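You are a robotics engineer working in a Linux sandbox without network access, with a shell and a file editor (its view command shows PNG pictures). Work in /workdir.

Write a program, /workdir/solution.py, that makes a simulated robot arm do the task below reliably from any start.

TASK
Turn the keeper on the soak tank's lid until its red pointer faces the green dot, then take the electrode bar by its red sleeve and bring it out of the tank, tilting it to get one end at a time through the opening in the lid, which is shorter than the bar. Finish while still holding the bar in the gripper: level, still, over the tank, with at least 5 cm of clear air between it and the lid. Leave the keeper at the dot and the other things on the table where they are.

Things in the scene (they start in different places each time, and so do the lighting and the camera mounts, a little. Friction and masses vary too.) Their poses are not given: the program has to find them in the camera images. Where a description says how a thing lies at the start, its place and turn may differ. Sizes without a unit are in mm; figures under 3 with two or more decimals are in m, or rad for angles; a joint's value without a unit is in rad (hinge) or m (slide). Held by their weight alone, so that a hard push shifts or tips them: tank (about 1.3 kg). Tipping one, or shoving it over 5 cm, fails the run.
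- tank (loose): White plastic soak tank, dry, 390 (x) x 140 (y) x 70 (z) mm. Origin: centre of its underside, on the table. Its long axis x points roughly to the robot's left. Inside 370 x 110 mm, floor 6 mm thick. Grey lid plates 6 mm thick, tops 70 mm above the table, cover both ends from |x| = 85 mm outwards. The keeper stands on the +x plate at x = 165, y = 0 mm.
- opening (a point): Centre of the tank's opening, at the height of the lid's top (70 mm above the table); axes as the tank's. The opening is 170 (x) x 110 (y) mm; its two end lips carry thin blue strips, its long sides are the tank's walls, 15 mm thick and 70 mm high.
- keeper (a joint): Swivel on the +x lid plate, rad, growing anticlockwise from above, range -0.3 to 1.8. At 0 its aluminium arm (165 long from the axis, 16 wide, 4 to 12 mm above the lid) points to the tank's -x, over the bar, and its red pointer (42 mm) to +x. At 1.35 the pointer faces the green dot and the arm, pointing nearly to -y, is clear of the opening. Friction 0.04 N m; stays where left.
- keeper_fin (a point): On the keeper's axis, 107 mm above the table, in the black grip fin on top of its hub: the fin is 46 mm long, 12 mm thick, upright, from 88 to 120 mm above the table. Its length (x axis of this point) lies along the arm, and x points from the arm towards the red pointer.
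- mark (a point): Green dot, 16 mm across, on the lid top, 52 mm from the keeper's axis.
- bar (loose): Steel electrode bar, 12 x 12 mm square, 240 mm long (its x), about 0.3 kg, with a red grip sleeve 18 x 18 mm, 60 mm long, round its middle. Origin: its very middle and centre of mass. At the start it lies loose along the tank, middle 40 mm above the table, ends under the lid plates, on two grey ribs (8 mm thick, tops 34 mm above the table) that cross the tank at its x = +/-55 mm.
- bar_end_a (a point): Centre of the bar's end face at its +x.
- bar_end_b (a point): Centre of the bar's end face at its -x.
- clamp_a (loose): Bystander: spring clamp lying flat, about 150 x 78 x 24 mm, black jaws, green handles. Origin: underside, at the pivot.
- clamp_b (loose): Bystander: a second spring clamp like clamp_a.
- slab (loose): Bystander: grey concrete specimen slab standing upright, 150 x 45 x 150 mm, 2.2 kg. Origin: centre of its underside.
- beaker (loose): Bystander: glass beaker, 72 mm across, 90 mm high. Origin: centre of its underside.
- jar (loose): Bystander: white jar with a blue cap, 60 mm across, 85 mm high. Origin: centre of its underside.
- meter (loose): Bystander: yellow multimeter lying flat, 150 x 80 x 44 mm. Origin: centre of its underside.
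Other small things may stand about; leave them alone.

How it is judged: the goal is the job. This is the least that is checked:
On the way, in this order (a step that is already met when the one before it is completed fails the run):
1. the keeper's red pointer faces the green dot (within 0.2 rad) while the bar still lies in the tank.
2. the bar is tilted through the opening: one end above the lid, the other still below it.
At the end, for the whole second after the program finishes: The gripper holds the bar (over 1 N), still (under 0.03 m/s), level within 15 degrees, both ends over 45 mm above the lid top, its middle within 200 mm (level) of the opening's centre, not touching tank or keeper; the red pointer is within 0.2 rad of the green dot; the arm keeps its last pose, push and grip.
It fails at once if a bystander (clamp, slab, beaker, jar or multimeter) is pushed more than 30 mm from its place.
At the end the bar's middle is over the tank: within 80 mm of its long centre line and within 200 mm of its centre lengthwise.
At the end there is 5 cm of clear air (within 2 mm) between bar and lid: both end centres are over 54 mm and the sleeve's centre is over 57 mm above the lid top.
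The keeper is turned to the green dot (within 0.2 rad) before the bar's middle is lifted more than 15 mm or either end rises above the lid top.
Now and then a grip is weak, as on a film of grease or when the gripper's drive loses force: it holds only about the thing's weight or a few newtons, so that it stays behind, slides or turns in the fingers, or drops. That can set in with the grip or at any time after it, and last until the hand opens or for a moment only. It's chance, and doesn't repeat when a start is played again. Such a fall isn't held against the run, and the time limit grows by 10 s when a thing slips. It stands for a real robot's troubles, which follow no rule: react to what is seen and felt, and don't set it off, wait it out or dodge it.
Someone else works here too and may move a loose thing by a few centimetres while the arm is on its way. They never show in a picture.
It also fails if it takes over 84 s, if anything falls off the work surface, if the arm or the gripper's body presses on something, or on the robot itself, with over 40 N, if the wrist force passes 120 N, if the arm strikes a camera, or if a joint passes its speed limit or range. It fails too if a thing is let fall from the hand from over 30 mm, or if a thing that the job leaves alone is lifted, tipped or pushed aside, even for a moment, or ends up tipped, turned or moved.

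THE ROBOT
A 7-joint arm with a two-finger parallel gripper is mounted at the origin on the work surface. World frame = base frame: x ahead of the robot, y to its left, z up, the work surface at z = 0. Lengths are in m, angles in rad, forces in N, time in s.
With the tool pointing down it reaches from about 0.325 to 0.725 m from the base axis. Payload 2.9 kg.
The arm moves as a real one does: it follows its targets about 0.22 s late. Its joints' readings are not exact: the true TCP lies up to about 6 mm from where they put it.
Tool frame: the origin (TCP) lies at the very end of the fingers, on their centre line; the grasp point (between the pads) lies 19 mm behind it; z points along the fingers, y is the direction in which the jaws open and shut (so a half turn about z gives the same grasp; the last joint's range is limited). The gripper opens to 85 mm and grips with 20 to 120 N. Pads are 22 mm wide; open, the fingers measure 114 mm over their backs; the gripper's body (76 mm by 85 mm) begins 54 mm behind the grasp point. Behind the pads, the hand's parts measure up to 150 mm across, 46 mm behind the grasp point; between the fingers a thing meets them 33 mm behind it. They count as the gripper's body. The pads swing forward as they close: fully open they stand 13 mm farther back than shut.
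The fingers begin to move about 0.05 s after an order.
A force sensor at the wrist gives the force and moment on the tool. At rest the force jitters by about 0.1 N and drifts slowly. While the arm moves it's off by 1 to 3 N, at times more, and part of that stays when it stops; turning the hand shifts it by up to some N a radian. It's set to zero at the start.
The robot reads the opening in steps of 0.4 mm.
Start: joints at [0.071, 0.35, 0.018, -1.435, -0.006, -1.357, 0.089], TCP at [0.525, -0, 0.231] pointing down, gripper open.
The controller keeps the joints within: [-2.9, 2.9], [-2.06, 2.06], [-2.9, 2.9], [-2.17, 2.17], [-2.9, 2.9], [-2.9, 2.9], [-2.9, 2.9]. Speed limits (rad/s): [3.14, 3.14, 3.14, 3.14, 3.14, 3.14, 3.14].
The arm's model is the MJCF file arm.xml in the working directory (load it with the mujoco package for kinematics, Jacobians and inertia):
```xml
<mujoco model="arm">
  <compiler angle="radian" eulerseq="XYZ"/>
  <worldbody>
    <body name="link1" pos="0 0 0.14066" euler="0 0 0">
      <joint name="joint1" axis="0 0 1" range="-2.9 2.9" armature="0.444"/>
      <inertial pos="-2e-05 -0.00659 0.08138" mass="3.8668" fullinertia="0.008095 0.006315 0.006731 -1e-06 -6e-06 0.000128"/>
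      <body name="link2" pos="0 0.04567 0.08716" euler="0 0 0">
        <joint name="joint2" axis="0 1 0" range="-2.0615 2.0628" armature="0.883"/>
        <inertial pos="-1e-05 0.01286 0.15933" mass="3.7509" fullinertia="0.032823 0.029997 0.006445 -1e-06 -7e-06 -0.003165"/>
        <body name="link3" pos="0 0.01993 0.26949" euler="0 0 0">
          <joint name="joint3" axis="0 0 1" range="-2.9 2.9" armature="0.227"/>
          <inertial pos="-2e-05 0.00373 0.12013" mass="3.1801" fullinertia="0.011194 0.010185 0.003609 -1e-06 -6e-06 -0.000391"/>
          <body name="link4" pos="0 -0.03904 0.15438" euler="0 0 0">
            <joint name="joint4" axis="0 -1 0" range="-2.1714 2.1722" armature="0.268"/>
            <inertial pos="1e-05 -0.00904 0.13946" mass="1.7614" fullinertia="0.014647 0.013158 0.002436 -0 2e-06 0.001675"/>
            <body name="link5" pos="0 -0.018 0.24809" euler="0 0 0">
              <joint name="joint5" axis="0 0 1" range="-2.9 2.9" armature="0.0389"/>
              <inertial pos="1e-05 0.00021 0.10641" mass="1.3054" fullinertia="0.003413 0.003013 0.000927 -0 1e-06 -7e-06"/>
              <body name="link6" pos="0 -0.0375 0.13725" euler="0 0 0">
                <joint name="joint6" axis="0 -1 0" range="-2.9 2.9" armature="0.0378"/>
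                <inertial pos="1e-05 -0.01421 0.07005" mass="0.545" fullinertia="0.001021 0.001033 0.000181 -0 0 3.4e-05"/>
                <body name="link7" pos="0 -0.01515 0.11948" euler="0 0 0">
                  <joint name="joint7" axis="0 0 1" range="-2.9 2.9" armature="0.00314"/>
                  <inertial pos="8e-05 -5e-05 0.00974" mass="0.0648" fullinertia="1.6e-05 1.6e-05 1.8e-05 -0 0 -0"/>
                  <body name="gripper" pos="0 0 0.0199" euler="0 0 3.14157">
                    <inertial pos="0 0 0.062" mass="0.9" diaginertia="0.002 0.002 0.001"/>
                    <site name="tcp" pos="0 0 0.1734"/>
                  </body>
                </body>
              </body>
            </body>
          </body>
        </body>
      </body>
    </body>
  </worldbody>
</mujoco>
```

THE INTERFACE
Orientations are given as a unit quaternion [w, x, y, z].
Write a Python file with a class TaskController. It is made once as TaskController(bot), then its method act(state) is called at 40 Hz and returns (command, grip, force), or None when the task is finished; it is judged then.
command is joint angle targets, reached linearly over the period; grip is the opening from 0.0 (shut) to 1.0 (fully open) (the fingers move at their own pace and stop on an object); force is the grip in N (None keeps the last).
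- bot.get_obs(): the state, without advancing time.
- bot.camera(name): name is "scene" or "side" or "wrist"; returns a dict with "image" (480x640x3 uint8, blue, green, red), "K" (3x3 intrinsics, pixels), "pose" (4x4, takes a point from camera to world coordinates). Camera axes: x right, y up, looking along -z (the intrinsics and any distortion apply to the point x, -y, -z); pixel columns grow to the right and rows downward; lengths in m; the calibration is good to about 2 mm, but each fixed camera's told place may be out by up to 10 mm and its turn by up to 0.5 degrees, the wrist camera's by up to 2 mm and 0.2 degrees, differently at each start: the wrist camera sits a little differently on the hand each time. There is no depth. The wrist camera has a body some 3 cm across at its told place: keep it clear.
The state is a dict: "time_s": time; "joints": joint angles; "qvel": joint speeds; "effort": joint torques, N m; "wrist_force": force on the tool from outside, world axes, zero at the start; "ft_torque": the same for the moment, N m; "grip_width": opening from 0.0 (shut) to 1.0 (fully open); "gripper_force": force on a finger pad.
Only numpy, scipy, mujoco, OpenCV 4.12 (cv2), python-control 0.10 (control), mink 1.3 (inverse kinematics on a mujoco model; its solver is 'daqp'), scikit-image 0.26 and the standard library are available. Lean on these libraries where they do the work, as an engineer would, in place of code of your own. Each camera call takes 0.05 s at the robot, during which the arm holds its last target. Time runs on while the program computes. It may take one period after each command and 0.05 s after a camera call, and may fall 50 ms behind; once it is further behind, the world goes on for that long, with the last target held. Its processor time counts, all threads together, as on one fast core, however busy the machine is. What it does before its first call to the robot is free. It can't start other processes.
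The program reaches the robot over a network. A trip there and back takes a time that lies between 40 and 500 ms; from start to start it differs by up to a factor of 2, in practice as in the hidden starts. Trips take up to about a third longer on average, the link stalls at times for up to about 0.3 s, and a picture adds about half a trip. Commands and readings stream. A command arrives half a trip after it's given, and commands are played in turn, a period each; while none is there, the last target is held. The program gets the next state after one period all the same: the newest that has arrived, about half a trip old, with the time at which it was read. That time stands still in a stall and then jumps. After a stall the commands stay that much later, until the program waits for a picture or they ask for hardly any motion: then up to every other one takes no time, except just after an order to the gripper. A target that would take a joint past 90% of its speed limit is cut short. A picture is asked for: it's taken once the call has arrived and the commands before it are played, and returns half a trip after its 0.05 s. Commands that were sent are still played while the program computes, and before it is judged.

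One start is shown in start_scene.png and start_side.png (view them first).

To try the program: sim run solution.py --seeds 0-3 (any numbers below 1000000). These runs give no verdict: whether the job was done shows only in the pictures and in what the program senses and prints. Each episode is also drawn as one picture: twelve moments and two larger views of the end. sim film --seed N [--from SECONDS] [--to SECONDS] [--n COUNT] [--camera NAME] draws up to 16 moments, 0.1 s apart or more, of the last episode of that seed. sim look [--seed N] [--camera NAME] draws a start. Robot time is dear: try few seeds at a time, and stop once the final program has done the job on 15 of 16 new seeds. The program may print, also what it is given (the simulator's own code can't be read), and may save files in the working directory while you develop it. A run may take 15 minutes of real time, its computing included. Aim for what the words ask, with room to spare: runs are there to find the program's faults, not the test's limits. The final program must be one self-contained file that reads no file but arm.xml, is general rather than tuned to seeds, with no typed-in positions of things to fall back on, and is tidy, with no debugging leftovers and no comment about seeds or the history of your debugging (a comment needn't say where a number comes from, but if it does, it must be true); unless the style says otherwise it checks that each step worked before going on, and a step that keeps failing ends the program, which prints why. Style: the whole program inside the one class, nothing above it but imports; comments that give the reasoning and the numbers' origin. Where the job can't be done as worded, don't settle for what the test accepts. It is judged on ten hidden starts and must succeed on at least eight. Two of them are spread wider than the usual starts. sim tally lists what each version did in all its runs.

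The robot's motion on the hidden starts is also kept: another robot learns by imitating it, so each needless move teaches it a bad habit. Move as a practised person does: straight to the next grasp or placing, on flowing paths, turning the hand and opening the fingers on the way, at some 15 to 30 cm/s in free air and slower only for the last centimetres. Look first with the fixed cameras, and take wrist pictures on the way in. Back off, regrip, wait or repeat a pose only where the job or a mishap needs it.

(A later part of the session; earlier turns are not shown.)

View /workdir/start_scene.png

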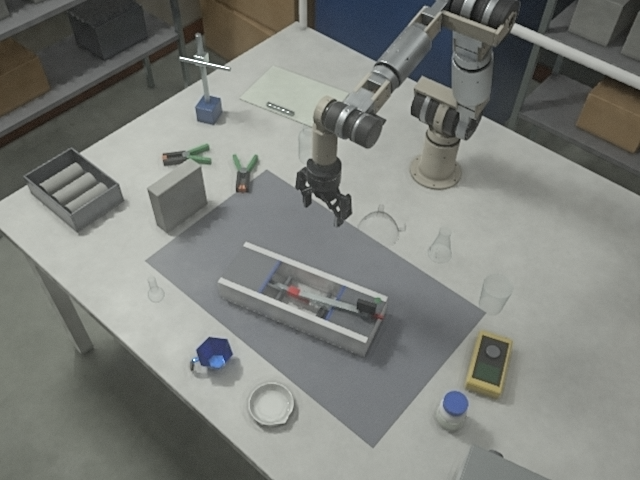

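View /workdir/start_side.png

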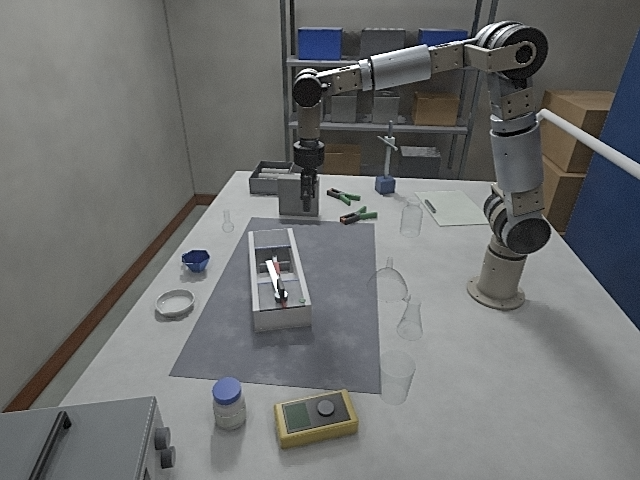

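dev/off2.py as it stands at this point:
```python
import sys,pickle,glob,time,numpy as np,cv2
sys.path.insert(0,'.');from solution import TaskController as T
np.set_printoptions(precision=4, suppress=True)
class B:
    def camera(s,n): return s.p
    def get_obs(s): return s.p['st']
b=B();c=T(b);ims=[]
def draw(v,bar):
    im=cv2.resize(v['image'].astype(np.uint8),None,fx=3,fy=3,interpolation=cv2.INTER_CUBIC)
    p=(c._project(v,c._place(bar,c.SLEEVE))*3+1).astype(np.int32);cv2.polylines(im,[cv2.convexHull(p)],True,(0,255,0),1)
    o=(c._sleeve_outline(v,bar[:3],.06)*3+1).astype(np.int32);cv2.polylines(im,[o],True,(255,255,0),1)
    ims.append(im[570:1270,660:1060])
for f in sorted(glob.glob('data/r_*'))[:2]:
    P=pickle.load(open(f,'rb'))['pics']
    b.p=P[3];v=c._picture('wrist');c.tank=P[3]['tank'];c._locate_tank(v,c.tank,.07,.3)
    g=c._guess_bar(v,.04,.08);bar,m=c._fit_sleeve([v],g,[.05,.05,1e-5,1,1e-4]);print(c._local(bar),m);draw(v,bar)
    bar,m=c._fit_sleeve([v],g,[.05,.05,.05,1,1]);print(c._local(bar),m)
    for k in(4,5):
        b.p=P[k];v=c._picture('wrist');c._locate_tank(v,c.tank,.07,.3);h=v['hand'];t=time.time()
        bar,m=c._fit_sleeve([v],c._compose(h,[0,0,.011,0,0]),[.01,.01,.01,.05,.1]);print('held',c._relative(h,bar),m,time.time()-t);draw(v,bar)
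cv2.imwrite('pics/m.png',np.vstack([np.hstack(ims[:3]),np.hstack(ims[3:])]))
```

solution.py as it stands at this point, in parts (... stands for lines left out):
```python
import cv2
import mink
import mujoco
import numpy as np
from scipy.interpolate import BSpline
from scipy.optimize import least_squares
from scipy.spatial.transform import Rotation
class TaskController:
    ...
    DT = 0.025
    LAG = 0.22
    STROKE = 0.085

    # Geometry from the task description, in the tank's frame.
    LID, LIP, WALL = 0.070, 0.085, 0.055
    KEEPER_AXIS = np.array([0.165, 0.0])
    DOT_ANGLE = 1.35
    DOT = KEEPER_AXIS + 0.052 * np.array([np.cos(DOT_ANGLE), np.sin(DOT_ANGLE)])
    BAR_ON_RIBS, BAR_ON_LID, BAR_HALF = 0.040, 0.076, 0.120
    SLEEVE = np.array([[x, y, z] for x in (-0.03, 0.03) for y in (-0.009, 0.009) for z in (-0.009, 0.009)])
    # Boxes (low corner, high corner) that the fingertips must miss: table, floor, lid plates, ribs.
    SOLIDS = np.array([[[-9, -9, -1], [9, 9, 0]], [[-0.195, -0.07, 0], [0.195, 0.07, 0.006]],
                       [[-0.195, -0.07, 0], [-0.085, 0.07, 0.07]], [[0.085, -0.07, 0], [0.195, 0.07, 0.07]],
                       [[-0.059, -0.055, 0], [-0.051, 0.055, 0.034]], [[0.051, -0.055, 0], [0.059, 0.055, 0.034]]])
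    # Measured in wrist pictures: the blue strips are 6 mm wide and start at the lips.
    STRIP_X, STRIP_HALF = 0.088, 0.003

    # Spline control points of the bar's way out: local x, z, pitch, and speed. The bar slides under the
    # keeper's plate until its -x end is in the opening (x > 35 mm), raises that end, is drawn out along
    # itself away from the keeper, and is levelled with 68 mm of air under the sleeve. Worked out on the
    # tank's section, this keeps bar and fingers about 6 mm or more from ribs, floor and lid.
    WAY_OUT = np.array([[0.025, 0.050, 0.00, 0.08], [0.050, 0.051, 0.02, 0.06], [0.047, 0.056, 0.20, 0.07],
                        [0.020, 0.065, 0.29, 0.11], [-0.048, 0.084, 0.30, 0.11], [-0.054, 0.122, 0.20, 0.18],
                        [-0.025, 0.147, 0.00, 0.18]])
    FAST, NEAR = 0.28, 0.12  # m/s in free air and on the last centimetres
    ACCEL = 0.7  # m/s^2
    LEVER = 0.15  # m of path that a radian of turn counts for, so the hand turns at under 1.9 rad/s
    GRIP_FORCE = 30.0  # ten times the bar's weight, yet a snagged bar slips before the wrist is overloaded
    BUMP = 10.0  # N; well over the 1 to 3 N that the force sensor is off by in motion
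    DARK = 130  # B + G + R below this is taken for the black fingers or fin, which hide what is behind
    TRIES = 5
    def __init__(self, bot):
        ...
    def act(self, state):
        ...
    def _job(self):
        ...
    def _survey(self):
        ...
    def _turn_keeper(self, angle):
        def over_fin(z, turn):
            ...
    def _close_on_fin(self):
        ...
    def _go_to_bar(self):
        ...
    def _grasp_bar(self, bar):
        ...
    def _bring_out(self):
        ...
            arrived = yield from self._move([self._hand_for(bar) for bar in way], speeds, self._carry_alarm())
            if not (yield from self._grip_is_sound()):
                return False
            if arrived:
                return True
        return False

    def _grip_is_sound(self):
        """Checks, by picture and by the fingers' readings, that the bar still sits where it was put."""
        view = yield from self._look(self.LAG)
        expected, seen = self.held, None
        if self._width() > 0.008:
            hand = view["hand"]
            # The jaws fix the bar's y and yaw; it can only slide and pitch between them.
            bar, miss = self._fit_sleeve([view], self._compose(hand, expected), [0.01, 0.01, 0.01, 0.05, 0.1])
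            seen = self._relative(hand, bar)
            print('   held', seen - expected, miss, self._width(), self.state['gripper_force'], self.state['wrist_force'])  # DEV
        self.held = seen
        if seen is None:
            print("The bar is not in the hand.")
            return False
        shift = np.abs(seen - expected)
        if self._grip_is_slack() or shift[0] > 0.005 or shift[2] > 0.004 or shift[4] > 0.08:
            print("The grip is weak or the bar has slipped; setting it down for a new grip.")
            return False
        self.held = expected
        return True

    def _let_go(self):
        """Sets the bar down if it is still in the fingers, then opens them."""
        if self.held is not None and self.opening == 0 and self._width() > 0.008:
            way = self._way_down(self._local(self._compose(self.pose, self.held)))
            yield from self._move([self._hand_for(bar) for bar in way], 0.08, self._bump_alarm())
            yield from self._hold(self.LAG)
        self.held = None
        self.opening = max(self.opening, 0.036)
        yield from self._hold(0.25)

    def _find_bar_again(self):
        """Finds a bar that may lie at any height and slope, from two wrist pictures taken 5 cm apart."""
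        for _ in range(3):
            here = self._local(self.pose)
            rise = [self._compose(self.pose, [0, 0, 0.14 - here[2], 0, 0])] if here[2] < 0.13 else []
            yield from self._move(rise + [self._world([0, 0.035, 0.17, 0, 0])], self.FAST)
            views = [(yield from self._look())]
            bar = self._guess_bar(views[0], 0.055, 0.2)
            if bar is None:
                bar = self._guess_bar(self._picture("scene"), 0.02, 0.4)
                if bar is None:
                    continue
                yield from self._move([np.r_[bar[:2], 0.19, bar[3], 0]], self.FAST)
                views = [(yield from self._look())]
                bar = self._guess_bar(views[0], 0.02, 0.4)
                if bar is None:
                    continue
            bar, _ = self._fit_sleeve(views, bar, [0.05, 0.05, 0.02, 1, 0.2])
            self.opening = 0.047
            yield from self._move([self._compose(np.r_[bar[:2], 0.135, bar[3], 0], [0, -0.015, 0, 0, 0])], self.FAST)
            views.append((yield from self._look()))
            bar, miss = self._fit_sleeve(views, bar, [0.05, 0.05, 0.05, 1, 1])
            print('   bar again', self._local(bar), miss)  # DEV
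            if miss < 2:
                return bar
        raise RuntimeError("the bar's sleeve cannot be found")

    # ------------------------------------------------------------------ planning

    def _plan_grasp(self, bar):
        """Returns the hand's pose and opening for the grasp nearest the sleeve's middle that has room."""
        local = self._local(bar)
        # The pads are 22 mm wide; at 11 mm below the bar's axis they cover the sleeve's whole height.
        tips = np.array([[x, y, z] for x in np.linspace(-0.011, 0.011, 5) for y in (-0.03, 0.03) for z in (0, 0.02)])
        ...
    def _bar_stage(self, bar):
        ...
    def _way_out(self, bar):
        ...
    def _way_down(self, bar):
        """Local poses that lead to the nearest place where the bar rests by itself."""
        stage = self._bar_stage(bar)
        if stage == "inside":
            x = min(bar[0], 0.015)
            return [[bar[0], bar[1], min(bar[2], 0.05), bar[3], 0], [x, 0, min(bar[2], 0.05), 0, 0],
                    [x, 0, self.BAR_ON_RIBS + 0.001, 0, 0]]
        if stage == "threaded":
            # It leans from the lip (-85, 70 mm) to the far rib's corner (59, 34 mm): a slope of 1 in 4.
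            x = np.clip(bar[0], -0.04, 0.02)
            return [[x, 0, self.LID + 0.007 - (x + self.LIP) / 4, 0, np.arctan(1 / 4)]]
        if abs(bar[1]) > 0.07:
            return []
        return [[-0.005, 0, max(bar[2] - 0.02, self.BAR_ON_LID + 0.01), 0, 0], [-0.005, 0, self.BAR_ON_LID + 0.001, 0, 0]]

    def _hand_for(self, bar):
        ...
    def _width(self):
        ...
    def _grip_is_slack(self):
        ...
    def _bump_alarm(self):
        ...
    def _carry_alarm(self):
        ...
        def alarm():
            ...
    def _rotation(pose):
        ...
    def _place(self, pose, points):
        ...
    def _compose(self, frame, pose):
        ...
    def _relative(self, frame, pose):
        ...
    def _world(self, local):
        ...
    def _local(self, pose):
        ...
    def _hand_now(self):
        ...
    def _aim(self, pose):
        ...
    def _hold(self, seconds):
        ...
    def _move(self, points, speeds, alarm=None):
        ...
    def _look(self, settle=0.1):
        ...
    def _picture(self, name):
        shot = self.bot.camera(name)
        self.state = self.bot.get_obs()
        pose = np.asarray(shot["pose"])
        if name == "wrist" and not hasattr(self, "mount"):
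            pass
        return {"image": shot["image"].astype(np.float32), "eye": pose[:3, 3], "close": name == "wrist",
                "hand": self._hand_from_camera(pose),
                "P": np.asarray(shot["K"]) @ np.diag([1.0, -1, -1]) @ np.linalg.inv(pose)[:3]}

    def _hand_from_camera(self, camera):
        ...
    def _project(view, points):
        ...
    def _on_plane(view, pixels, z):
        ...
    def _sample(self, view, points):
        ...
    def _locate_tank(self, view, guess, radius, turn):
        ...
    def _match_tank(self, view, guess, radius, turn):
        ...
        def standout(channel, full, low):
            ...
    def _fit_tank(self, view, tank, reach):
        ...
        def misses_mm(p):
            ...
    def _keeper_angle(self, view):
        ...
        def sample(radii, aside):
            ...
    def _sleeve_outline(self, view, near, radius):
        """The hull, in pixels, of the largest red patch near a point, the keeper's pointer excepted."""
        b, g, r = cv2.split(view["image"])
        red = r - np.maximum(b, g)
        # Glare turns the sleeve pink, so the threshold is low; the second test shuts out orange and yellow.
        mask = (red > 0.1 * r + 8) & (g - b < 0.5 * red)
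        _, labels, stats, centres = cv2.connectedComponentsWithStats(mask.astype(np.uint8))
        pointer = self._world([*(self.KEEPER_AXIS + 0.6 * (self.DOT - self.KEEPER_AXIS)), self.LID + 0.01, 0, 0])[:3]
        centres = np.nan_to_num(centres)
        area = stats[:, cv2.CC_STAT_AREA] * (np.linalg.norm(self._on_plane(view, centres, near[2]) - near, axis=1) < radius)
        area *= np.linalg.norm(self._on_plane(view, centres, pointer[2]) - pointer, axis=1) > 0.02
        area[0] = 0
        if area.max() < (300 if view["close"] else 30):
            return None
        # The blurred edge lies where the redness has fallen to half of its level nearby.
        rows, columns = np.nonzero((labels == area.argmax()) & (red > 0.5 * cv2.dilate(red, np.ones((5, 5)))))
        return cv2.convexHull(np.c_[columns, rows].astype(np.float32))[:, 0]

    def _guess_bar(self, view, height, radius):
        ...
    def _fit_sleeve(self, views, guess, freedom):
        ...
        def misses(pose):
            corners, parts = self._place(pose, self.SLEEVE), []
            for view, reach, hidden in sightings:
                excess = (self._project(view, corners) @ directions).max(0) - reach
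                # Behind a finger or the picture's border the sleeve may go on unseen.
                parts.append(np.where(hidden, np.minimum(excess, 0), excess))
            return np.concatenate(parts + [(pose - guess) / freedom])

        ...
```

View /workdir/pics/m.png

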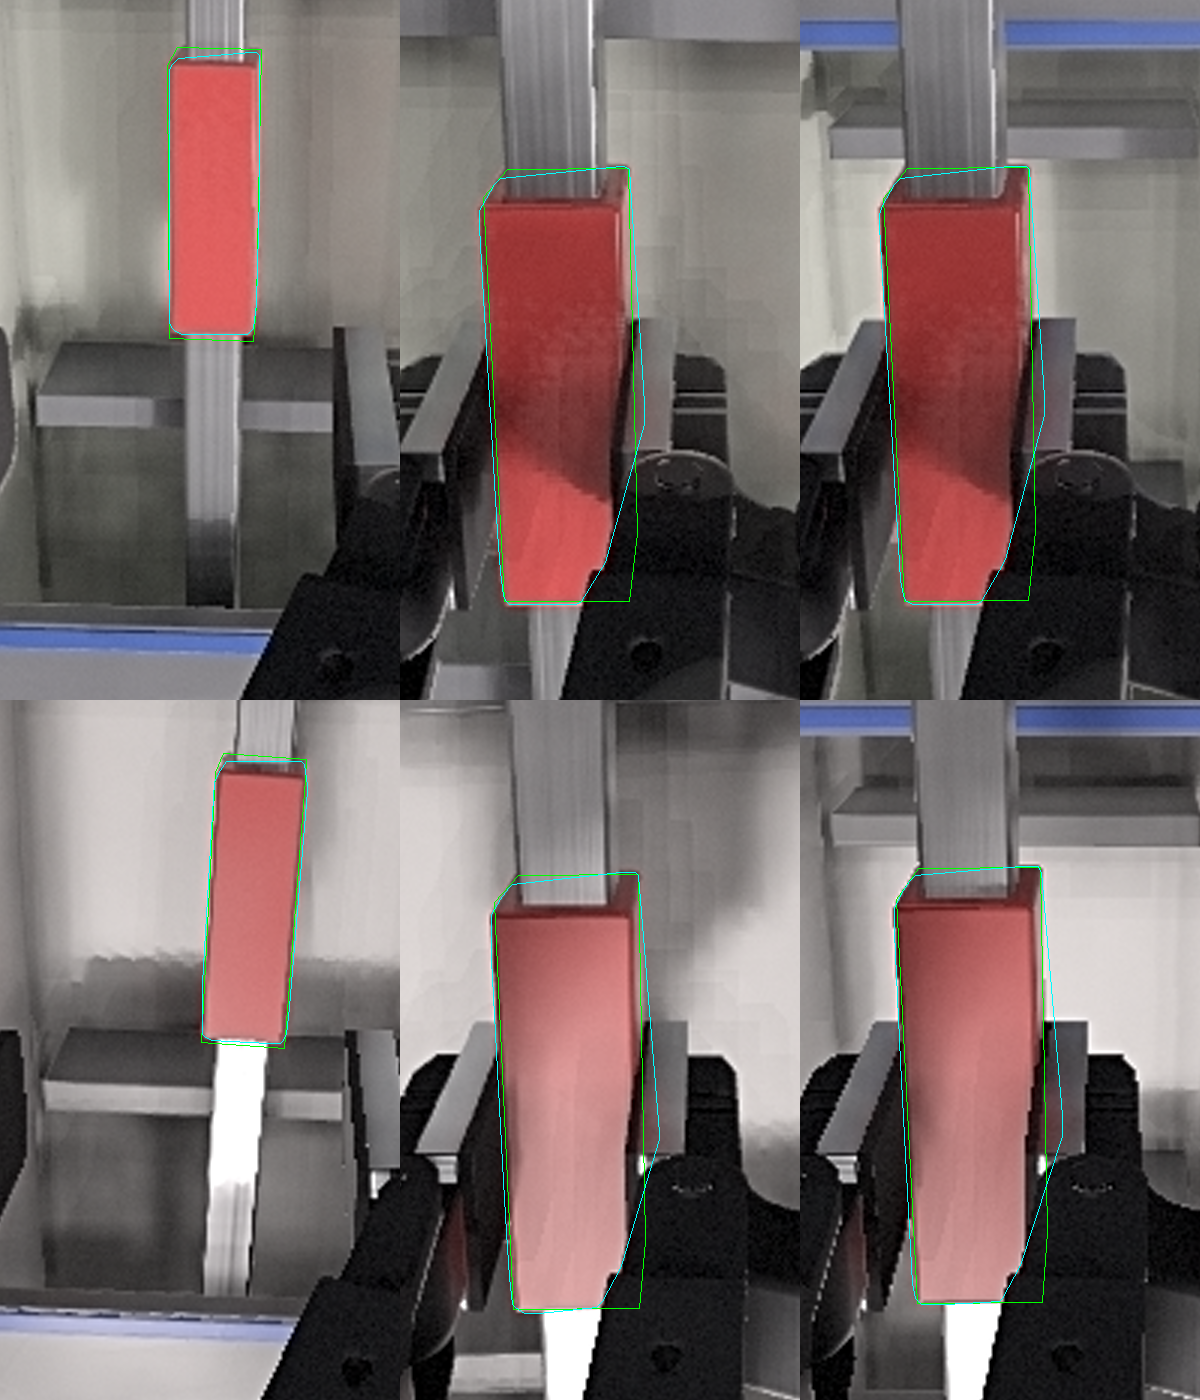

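```bash
cd /workdir; cat > dev/off3.py <<'E'
exec(open('dev/off2.py').read().split('for f in')[0])
from scipy.optimize import least_squares
a=np.linspace(0,2*np.pi,48,endpoint=False);D=np.array([np.cos(a),np.sin(a)])
for f in sorted(glob.glob('data/r_*'))[:2]:
    P=pickle.load(open(f,'rb'))['pics'];c.tank=P[3]['tank']
    for k in(2,3,4):
        b.p=P[k];v=c._picture('wrist');c._locate_tank(v,c.tank,.07,.3)
        g=c._world([0,0,.04,0,0]);o=c._sleeve_outline(v,g[:3],.08)
        if k==3:
          e=(o@D).max(0)+.3
          def mis(p):
            S=np.sign(c.SLEEVE)*(np.array([p[4],p[5],p[5]])-p[3]);W=c._place(np.array([p[0],p[1],g[2],p[2],0]),S)
            dep=W@v['P'][2,:3]+v['P'][2,3]
            return (c._project(v,W)@D+(356.6*p[3]/dep)[:,None]).max(0)-e
          r=least_squares(mis,[g[0],g[1],g[3],.001,.03,.009],x_scale=[1,1,30,1,1,1]);print(r.x,r.fun.std())
        im=v['image'].astype(np.uint8);x,y=o.mean(0).astype(int);x=min(max(x,70),570);ims.append(cv2.resize(im[y-70:y+90,x-70:x+70],None,fx=4.5,fy=4.5,interpolation=cv2.INTER_NEAREST))
cv2.imwrite('pics/m.png',np.vstack([np.hstack(ims[:3]),np.hstack(ims[3:])]))
E
python dev/off3.py
```

View /workdir/pics/m.png

```text
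   tank [ 0.6439  0.0951 -0.0039  1.6615  0.    ] True
   tank [ 0.6449  0.0953 -0.0044  1.6619  0.    ] True
[0.6468 0.093  1.6502 0.0017 0.0293 0.0091] 0.5187025274764838
   tank [ 0.6449  0.0946 -0.005   1.6628  0.    ] True
   tank [ 0.5228  0.0612 -0.004   1.5929  0.    ] True
   tank [ 0.5232  0.0634 -0.0044  1.5926  0.    ] True
[0.5185 0.0655 1.5389 0.0025 0.0299 0.0094] 0.44311881357662636
   tank [ 0.5232  0.063  -0.005   1.5948  0.    ] True
```

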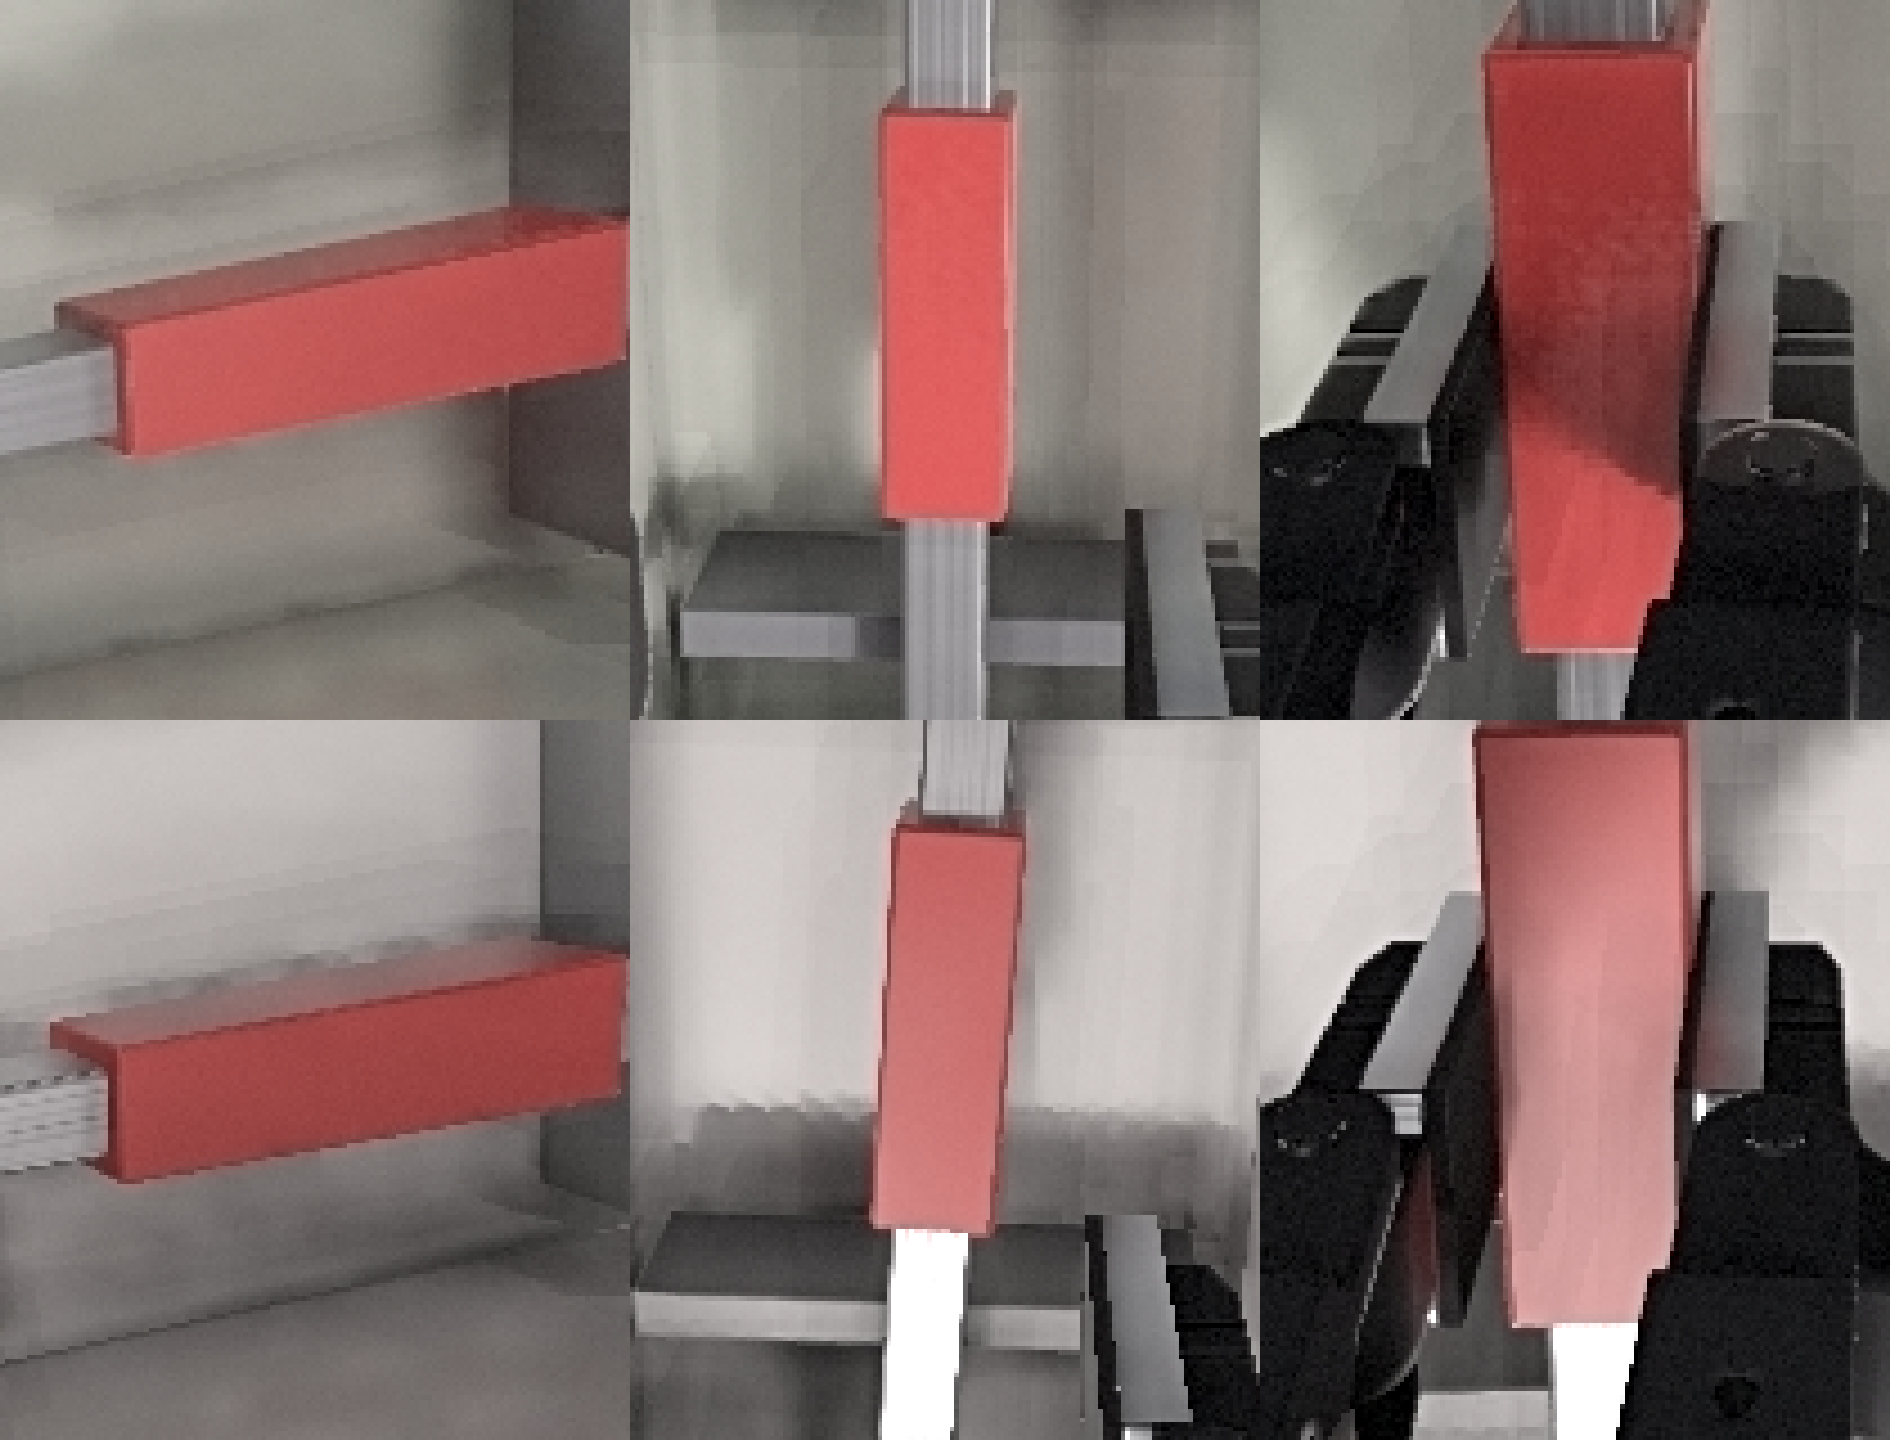

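```bash
cd /workdir; python - <<'E'
s=open('solution.py').read()
s=s.replace("""    SLEEVE = np.array([[x, y, z] for x in (-0.03, 0.03) for y in (-0.009, 0.009) for z in (-0.009, 0.009)])
""","")
s=s.replace("""    # Measured in wrist pictures: the blue strips are 6 mm wide and start at the lips.
    STRIP_X, STRIP_HALF = 0.088, 0.003
""","""    # Measured in wrist pictures: the blue strips are 6 mm wide and start at the lips, and the sleeve's red
    # outline is that of its 60 x 18 x 18 mm box with the edges rounded by 2 mm (balls at these corners).
    STRIP_X, STRIP_HALF = 0.088, 0.003
    ROUNDING = 0.002
    SLEEVE = np.array([[x, y, z] for x in (-0.028, 0.028) for y in (-0.007, 0.007) for z in (-0.007, 0.007)])
""")
s=s.replace("""                excess = (self._project(view, corners) @ directions).max(0) - reach
""","""                radii = self.ROUNDING * view["focal"] / np.linalg.norm(corners - view["eye"], axis=1, keepdims=True)
                excess = (self._project(view, corners) @ directions + radii).max(0) - reach
""")
s=s.replace("""        if name == "wrist" and not hasattr(self, "mount"):
            pass
""","")
s=s.replace('''"hand": self._hand_from_camera(pose),''','''"hand": self._hand_from_camera(pose), "focal": shot["K"][0][0],''')
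s=s.replace("""        # The blurred edge lies where the redness has fallen to half of its level nearby.
        rows, columns = np.nonzero((labels == area.argmax()) & (red > 0.5 * cv2.dilate(red, np.ones((5, 5)))))
""","""        # The blurred edge lies where the redness has fallen to half of its level nearby. The sleeve's faint
        # reflection on a pad is left out.
        patch = labels == area.argmax()
        patch &= (red > 0.5 * cv2.dilate(red, np.ones((5, 5)))) & (red > 0.35 * np.median(red[patch]))
        rows, columns = np.nonzero(patch)
""")
open('solution.py','w').write(s)
E
python dev/off2.py
```

```text
   tank [ 0.6449  0.0953 -0.0043  1.6617  0.    ] True
[-0.0017 -0.002   0.04   -0.003   0.    ] 0.9401633902946058
[-0.0017 -0.0019  0.0421 -0.0177  0.1954] 0.3425245935451213
   tank [ 0.6449  0.0946 -0.005   1.6626  0.    ] True
held [-0.001  -0.0017  0.0065  0.0047 -0.1394] 1.3938646413685605 0.03208041191101074
   tank [ 0.6448  0.0953 -0.0049  1.6619  0.    ] True
held [-0.0013 -0.0005  0.0063  0.0011 -0.1473] 1.2862754242863101 0.03813767433166504
   tank [ 0.5232  0.0634 -0.0044  1.5925  0.    ] True
[ 0.0029  0.0044  0.04   -0.047   0.    ] 0.6536404221456196
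[ 0.0016  0.0047  0.0462 -0.054   0.2279] 0.3568272315453822
   tank [ 0.5232  0.063  -0.005   1.5952  0.    ] True
held [-0.0013  0.      0.0081  0.0006 -0.1502] 1.781998065069624 0.026003599166870117
   tank [ 0.5233  0.0638 -0.0044  1.5938  0.    ] True
held [-0.0023  0.0013  0.0086 -0.0024 -0.1004] 1.649813572040689 0.027971744537353516
```

```bash
cd /workdir; cat > dev/off4.py <<'E'
exec(open('dev/off2.py').read().split('for f in')[0])
for f in sorted(glob.glob('data/r_*'))[:2]:
    P=pickle.load(open(f,'rb'))['pics']
    for k in(1,2,3,4,5):
        b.p=P[k];v=c._picture('wrist');c.tank=P[4]['tank'];h=v['hand'];print(h-c._hand_now(), h-P[k]['cmd'])
        if k>3:
            bar,m=c._fit_sleeve([v],c._compose(h,[0,0,.011,0,0]),[.02,.01,.02,.02,1e-4]);print('held',c._relative(h,bar),m)
E
python dev/off4.py
```

```text
[-0.0031 -0.0017  0.0074  0.027  -0.0026] [-0.0046  0.0006  0.0085  0.0321 -0.0045]
[-0.0015 -0.0007  0.002  -0.0069 -0.0033] [-0.0003 -0.0007  0.0025 -0.0101  0.0007]
[-0.0001  0.0015  0.0089  0.0178 -0.0003] [ 0.001  -0.0008  0.0139  0.0201  0.0012]
[-0.0003  0.0001 -0.0001  0.0021 -0.0005] [ 0.0002  0.0008  0.0008  0.0071 -0.0003]
held [-0.0022 -0.0013  0.0102 -0.0099 -0.    ] 1.4910790686291844
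[-0.     -0.0057 -0.002  -0.0065  0.0083] [-0.0013 -0.0057 -0.0031 -0.0042  0.0118]
held [-0.0024 -0.0001  0.0102 -0.0127 -0.    ] 1.3775928978863752
[-0.0014 -0.0026  0.0082  0.0305 -0.0018] [-0.0012  0.0001  0.0108  0.0352 -0.005 ]
[ 0.0005 -0.0002  0.0008 -0.015   0.001 ] [ 0.0002 -0.0014  0.0003 -0.0217 -0.0007]
[ 0.0004  0.0036  0.0109  0.0243 -0.0006] [0.0015 0.0039 0.0142 0.0284 0.    ]
[-0.0003  0.0001  0.0005  0.     -0.0001] [ 0.0004  0.0003  0.0008 -0.0005 -0.0008]
held [-0.0025  0.0004  0.0119 -0.0169 -0.    ] 1.830617818590265
[-0.0005 -0.0045 -0.0014 -0.005   0.0062] [-0.0016 -0.0027 -0.0021  0.0013  0.0082]
held [-0.0031  0.0016  0.0113 -0.0125 -0.    ] 1.6766762964559
```

```bash
cd /workdir; python - <<'E'
s=open('solution.py').read()
a=s.index("    def _grip_is_sound"); b=s.index("    # ------------------------------------------------------------------ planning")
s=s[:a]+'''    def _grip_is_sound(self):
        """Checks, by the fingers' readings and by picture, that the bar still sits where it was gripped."""
        view = yield from self._look(self.LAG + 0.05)
        # One view cannot tell a turn in the fingers from a slide. With the pitch pinned, either of them
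        # shows as a shift: a turn of 0.05 rad foreshortens the sleeve as a slide of 4 mm does.
        bar, miss = self._fit_sleeve([view], self._compose(view["hand"], self.held), [0.02, 0.01, 0.02, 0.02, 1e-4])
        shift = np.abs(self._relative(view["hand"], bar) - self.held)
        print('   held', self._relative(view["hand"], bar) - self.held, miss, self._width(), self.state['gripper_force'], self.state['wrist_force'])  # DEV
        if self._grip_is_slack() or miss > 4 or shift[0] > 0.006 or shift[2] > 0.0045:
            print("The grip is weak, or the bar has slipped or dropped; taking a new grip.")
            return False
        return True

    def _let_go(self):
        """Sets the bar down if it is still in the fingers, then opens them."""
        if self.opening == 0 and self._width() > 0.008:
            way = self._way_down(self._local(self._compose(self.pose, self.held)))
            yield from self._move([self._hand_for(bar) for bar in way], 0.1, self._bump_alarm())
            yield from self._hold(self.LAG)
        self.opening = max(self.opening, 0.036)
        yield from self._hold(0.25)

    def _find_bar_again(self):
        """Finds a bar that may lie at any height and slope, from one oblique and one overhead wrist picture."""
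        for _ in range(3):
            # The fingertips leave the tank straight up; at 150 mm they also pass over the keeper's fin.
            up = np.r_[self.pose[:2], max(self.pose[2], self.tank[2] + 0.15), self.pose[3], 0]
            yield from self._move([up, self._world([0.02, 0.09, 0.16, 0, 0])], self.FAST)
            oblique = yield from self._look()
            bar = self._guess_bar(oblique, 0.055, 0.2)
            if bar is None:
                # It may have fallen off the tank, out of the wrist camera's sight.
                bar = self._guess_bar(self._picture("scene"), 0.01, 0.4)
                if bar is None:
                    continue
                yield from self._move([self._compose(np.r_[bar[:2], 0.17, bar[3], 0], [0, 0.07, 0, 0, 0])], self.FAST)
                oblique = yield from self._look()
            bar, _ = self._fit_sleeve([oblique], bar, [0.05, 0.05, 0.01, 1, 0.1])
            self.opening = 0.047
            yield from self._move([self._compose(np.r_[bar[:2], 0.135, bar[3], 0], [0, -0.015, 0, 0, 0])], self.FAST)
            views = [oblique, (yield from self._look())]
            bar, miss = self._fit_sleeve(views, bar, [0.05, 0.05, 0.05, 1, 1])
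            print('   bar again', self._local(bar), miss)  # DEV
            # A bar at rest mostly lies level or leans from lip to rib, and the short sleeve shows the
            # slope less exactly than that tells it.
            for slope in (0, self.LEAN):
                if abs(bar[4] - slope) < 0.1:
                    bar, miss = self._fit_sleeve(views, np.r_[bar[:4], slope], [0.05, 0.05, 0.05, 1, 1e-4])
            print('   snapped', self._local(bar), miss)  # DEV
            if miss < 2.5:
                return bar
        raise RuntimeError("the bar's sleeve cannot be found")

'''+s[b:]
s=s.replace("""            # It leans from the lip (-85, 70 mm) to the far rib's corner (59, 34 mm): a slope of 1 in 4.
""","")
s=s.replace("(x + self.LIP) / 4, 0, np.arctan(1 / 4)]]","(x + self.LIP) * np.tan(self.LEAN), 0, self.LEAN]]")
s=s.replace("    # Boxes (low","    LEAN = np.arctan2(70 - 34, 85 + 59)  # pitch of a bar that rests on the -x lip and the far rib's corner\n    # Boxes (low")
open('solution.py','w').write(s)
E
cat solution.py dev/tail.py > dev/run.py; sim run dev/run.py --seeds 3-8
```

```text
seed 3: ran (15.64 s)
  peaks (forces smoothed over 0.04 s; joint_speed as a share of its limit): {'wrist_N': 4.24, 'joint_speed': 0.52}
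  printed:
    data/r_1799217096275.pkl
    [0.35] pic scene
       tank [0.5769 0.0351 0.     1.7041 0.    ] True
       keeper 0.11000000000000043 1.9063802 0.545182
    [2.47] pic wrist
       tank [ 0.569   0.0346 -0.0037  1.7024  0.    ] True
       keeper 0.10000000000000042 1.6361755 0.5716514
    [6.06] pic wrist
       tank [ 0.5696  0.0344 -0.0033  1.7041  0.    ] True
       keeper 1.3300000000000014 1.1997795 1.028748
    [8.24] pic wrist
       tank [ 0.5688  0.0349 -0.0032  1.7032  0.    ] True
       bar [-0.0052 -0.0018  0.04   -0.0305  0.    ] 0.9024102360388299
    [10.63] pic wrist
       tank [ 0.5686  0.0343 -0.0038  1.7057  0.    ] True
       held [ 0.0004  0.0009 -0.002  -0.0065 -0.    ] 0.8243711514004997 0.017215983606557378 33.0740886926651 [-0.2536 -0.6969 -4.2612]
    [14.20] pic wrist
       tank [ 0.5687  0.0347 -0.0036  1.7042  0.    ] True
       held [-0.0015  0.001   0.0003 -0.0111 -0.    ] 0.9822982618550967 0.017215983606557378 33.07550489902496 [-0.1282 -0.4494 -4.2816]
    Done: the bar is out, level and firmly held.
seed 4: ran (15.98 s, 0.05 s of it while the program computed)
  peaks (forces smoothed over 0.04 s; joint_speed as a share of its limit): {'wrist_N': 4.49, 'joint_speed': 0.49}
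  printed:
    data/r_1799217096137.pkl
    [0.42] pic scene
       tank [0.5177 0.0462 0.     1.6258 0.    ] True
       keeper 0.14000000000000046 2.319284 0.35610557
    [2.67] pic wrist
       tank [ 0.5256  0.0476 -0.0057  1.6246  0.    ] True
       keeper 0.16000000000000048 1.6984711 0.49170572
    [6.41] pic wrist
       tank [ 0.5263  0.0477 -0.0048  1.6267  0.    ] True
       keeper 1.3300000000000014 1.3417606 0.544587
    [8.63] pic wrist
       tank [ 0.5249  0.0479 -0.0051  1.6267  0.    ] True
       bar [ 0.0026 -0.0026  0.04   -0.0368  0.    ] 0.8259407438858735
    [11.04] pic wrist
       tank [ 0.5248  0.0474 -0.006   1.6281  0.    ] True
       held [-0.0017  0.0011 -0.0015 -0.0372 -0.    ] 3.07650584585657 0.017215983606557378 33.98026943206787 [ 0.1939  1.6424 -2.9678]
    [14.52] pic wrist
       tank [ 0.5248  0.0477 -0.0057  1.6274  0.    ] True
       held [-0.0019  0.0014  0.0003 -0.0186 -0.    ] 2.1830773653176663 0.017215983606557378 33.97664666175842 [ 0.3546  1.044  -2.7223]
    Done: the bar is out, level and firmly held.
seed 5: ran (16.47 s, 0.05 s of it while the program computed)
  peaks (forces smoothed over 0.04 s; joint_speed as a share of its limit): {'wrist_N': 4.13, 'joint_speed': 0.52}
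  printed:
    data/r_1799217096161.pkl
    [0.47] pic scene
       tank [0.632  0.0304 0.     1.6575 0.    ] True
       keeper -0.1399999999999998 2.4864898 0.66272074
    [2.88] pic wrist
       tank [ 0.6292  0.0355 -0.0065  1.6526  0.    ] True
       keeper -0.10999999999999976 1.5632446 0.42925698
    [6.78] pic wrist
       tank [ 0.6311  0.0357 -0.0054  1.6609  0.    ] True
       keeper 1.3200000000000016 1.4358444 1.1328876
    [9.02] pic wrist
       tank [ 0.6289  0.0355 -0.0058  1.6616  0.    ] True
       bar [-0.0057 -0.0028  0.04   -0.0443  0.    ] 0.9142350417213096
    [11.41] pic wrist
       tank [ 0.6286  0.0349 -0.0065  1.6647  0.    ] True
       held [ 0.0023  0.0014 -0.0028 -0.0009 -0.    ] 0.7423708839270831 0.017215983606557378 33.716824650764465 [ 1.0259 -0.3704 -2.7996]
    [15.02] pic wrist
       tank [ 0.6289  0.0354 -0.0061  1.6613  0.    ] True
       held [ 0.0011  0.0012 -0.0012 -0.0065 -0.    ] 1.1122969393293909 0.017215983606557378 33.70263755321503 [ 1.0959 -0.1987 -2.5029]
    Done: the bar is out, level and firmly held.
seed 6: ran (16.51 s)
  peaks (forces smoothed over 0.04 s; joint_speed as a share of its limit): {'wrist_N': 6.55, 'joint_speed': 0.58}
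  printed:
    data/r_1799217096914.pkl
    [0.46] pic scene
       tank [ 0.541  -0.0697  0.      1.7199  0.    ] True
       keeper 0.0800000000000004 2.4088624 0.4249886
    [2.67] pic wrist
       tank [ 0.5278 -0.0701 -0.0024  1.7138  0.    ] True
       keeper 0.0800000000000004 1.7416489 0.5236473
    [6.49] pic wrist
       tank [ 0.5289 -0.0708 -0.0016  1.7163  0.    ] True
       keeper 1.3200000000000016 1.4506836 0.61955094
    [8.93] pic wrist
       tank [ 0.5275 -0.0696 -0.0022  1.7155  0.    ] True
       bar [ 0.0092  0.0023  0.04   -0.0156  0.    ] 0.8835055399804382
    [11.41] pic wrist
       tank [ 0.5277 -0.0703 -0.003   1.7151  0.    ] True
       held [-0.0011  0.0029  0.0008 -0.0183 -0.    ] 2.231991563163939 0.017215983606557378 33.57093393802643 [ 0.3333 -1.1991 -3.4957]
    [15.02] pic wrist
       tank [ 0.5275 -0.0698 -0.0028  1.716   0.    ] True
       held [-0.0013  0.0022  0.0014 -0.0109 -0.    ] 1.6445016262771768 0.017215983606557378 33.56183409690857 [ 0.2576 -1.3934 -3.4365]
    Done: the bar is out, level and firmly held.
seed 7: ran (17.05 s)
  peaks (forces smoothed over 0.04 s; joint_speed as a share of its limit): {'wrist_N': 5.7, 'joint_speed': 0.53}
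  printed:
    data/r_1799217147597.pkl
    [0.53] pic scene
       tank [0.4762 0.0151 0.     1.6112 0.    ] True
       keeper 0.14000000000000046 2.3584054 0.87620854
    [2.85] pic wrist
       tank [ 0.4861  0.008  -0.0035  1.618   0.    ] True
       keeper 0.13000000000000045 1.1763656 0.48012584
    [6.75] pic wrist
       tank [ 0.486   0.008  -0.0031  1.6184  0.    ] True
       keeper 1.3300000000000014 1.409879 0.5541223
    [9.14] pic wrist
       tank [ 0.4854  0.0084 -0.0029  1.6189  0.    ] True
       bar [-0.0018  0.0071  0.04    0.0454  0.    ] 1.133750804486916
    [11.82] pic wrist
       tank [ 0.4853  0.0077 -0.0036  1.6212  0.    ] True
       held [-0.0002  0.0002 -0.0019 -0.0202  0.    ] 2.3111790924964635 0.017215983606557378 32.29846715927124 [-0.2511 -1.056  -2.5394]
    [15.53] pic wrist
       tank [ 0.4853  0.0082 -0.0032  1.6192  0.    ] True
       held [ 0.0005 -0.0006 -0.0026 -0.0074 -0.    ] 1.616005805785885 0.017215983606557378 32.29547560214996 [-0.7571 -1.0644 -2.6969]
    Done: the bar is out, level and firmly held.
seed 8: ran (29.12 s, 0.05 s of it while the program computed)
  peaks (forces smoothed over 0.04 s; joint_speed as a share of its limit): {'wrist_N': 10.53, 'joint_speed': 0.5}
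  printed:
    data/r_1799217148610.pkl
    [0.40] pic scene
       tank [ 0.6737 -0.0189  0.      1.4758  0.    ] True
       keeper -0.11999999999999977 2.3898804 0.6163436
    [2.90] pic wrist
       tank [ 0.6613 -0.0134 -0.0053  1.4775  0.    ] True
       keeper -0.10999999999999976 1.675 0.43136516
       ALARM 5.5 [-3.9922  3.2621  9.1478] 0.011243091334894616 34.86516058444977 [ 0.1661  0.0008  0.0998  0.5029 -0.0002]
    [7.76] pic wrist
       tank [ 0.6615 -0.0136 -0.0043  1.4752  0.    ] True
       keeper 0.5200000000000008 1.55 0.6340462
    The keeper is not at the dot yet; gripping it again.
       keeper 0.5200000000000008 1.55 0.6340462
    [10.87] pic wrist
       tank [ 0.6615 -0.0135 -0.0039  1.4743  0.    ] True
       keeper 1.3200000000000016 1.430658 0.67403644
    [13.17] pic wrist
       tank [ 0.6619 -0.0131 -0.0048  1.4742  0.    ] True
       bar [ 0.0067 -0.0024  0.04   -0.0131  0.    ] 0.6029331669817428
    [15.56] pic wrist
       tank [ 0.6617 -0.0136 -0.0056  1.4777  0.    ] True
       held [-0.0011 -0.0005 -0.0025 -0.0763 -0.    ] 2.856611147154052 0.017215983606557378 33.39447498321533 [ 0.0395  2.5806 -2.4793]
    [19.02] pic wrist
       tank [ 0.6621 -0.0128 -0.0046  1.475   0.    ] True
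       held [-0.001  -0.0015 -0.0047 -0.0711 -0.    ] 2.5985999223529768 0.017215983606557378 30.507420301437378 [-0.4383  1.8845 -2.4787]
    The grip is weak, or the bar has slipped or dropped; taking a new grip.
    [22.10] pic wrist
       tank [ 0.6617 -0.0127 -0.0056  1.4764  0.    ] True
    [23.50] pic wrist
       tank [ 0.6623 -0.0132 -0.0044  1.4748  0.    ] True
       bar again [-0.0065 -0.0004  0.0756  0.004  -0.0394] 0.8217475522395313
       snapped [-0.0064 -0.0004  0.076  -0.0031 -0.    ] 0.850457894769377
    [25.88] pic wrist
       tank [ 0.662  -0.0135 -0.0052  1.4755  0.    ] True
       held [ 0.0003 -0.0008 -0.0032 -0.0798 -0.    ] 2.8871988258152843 0.017215983606557378 33.25726568698883 [-0.0704  2.016  -2.4598]
    [27.68] pic wrist
       tank [ 0.662  -0.0135 -0.0048  1.4752  0.    ] True
       held [-0.     -0.0019 -0.0023 -0.0541 -0.    ] 2.7409400899242513 0.017215983606557378 33.26480805873871 [-0.1034  2.5818 -2.152 ]
    Done: the bar is out, level and firmly held.
seed 3 drawn, picture: /workdir/pics/film_14_3.png
seed 4 drawn, picture: /workdir/pics/film_14_4.png
seed 5 drawn, picture: /workdir/pics/film_14_5.png
seed 6 drawn, picture: /workdir/pics/film_14_6.png
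seed 7 drawn, picture: /workdir/pics/film_14_7.png
seed 8 drawn, picture: /workdir/pics/film_14_8.png
6 run
```

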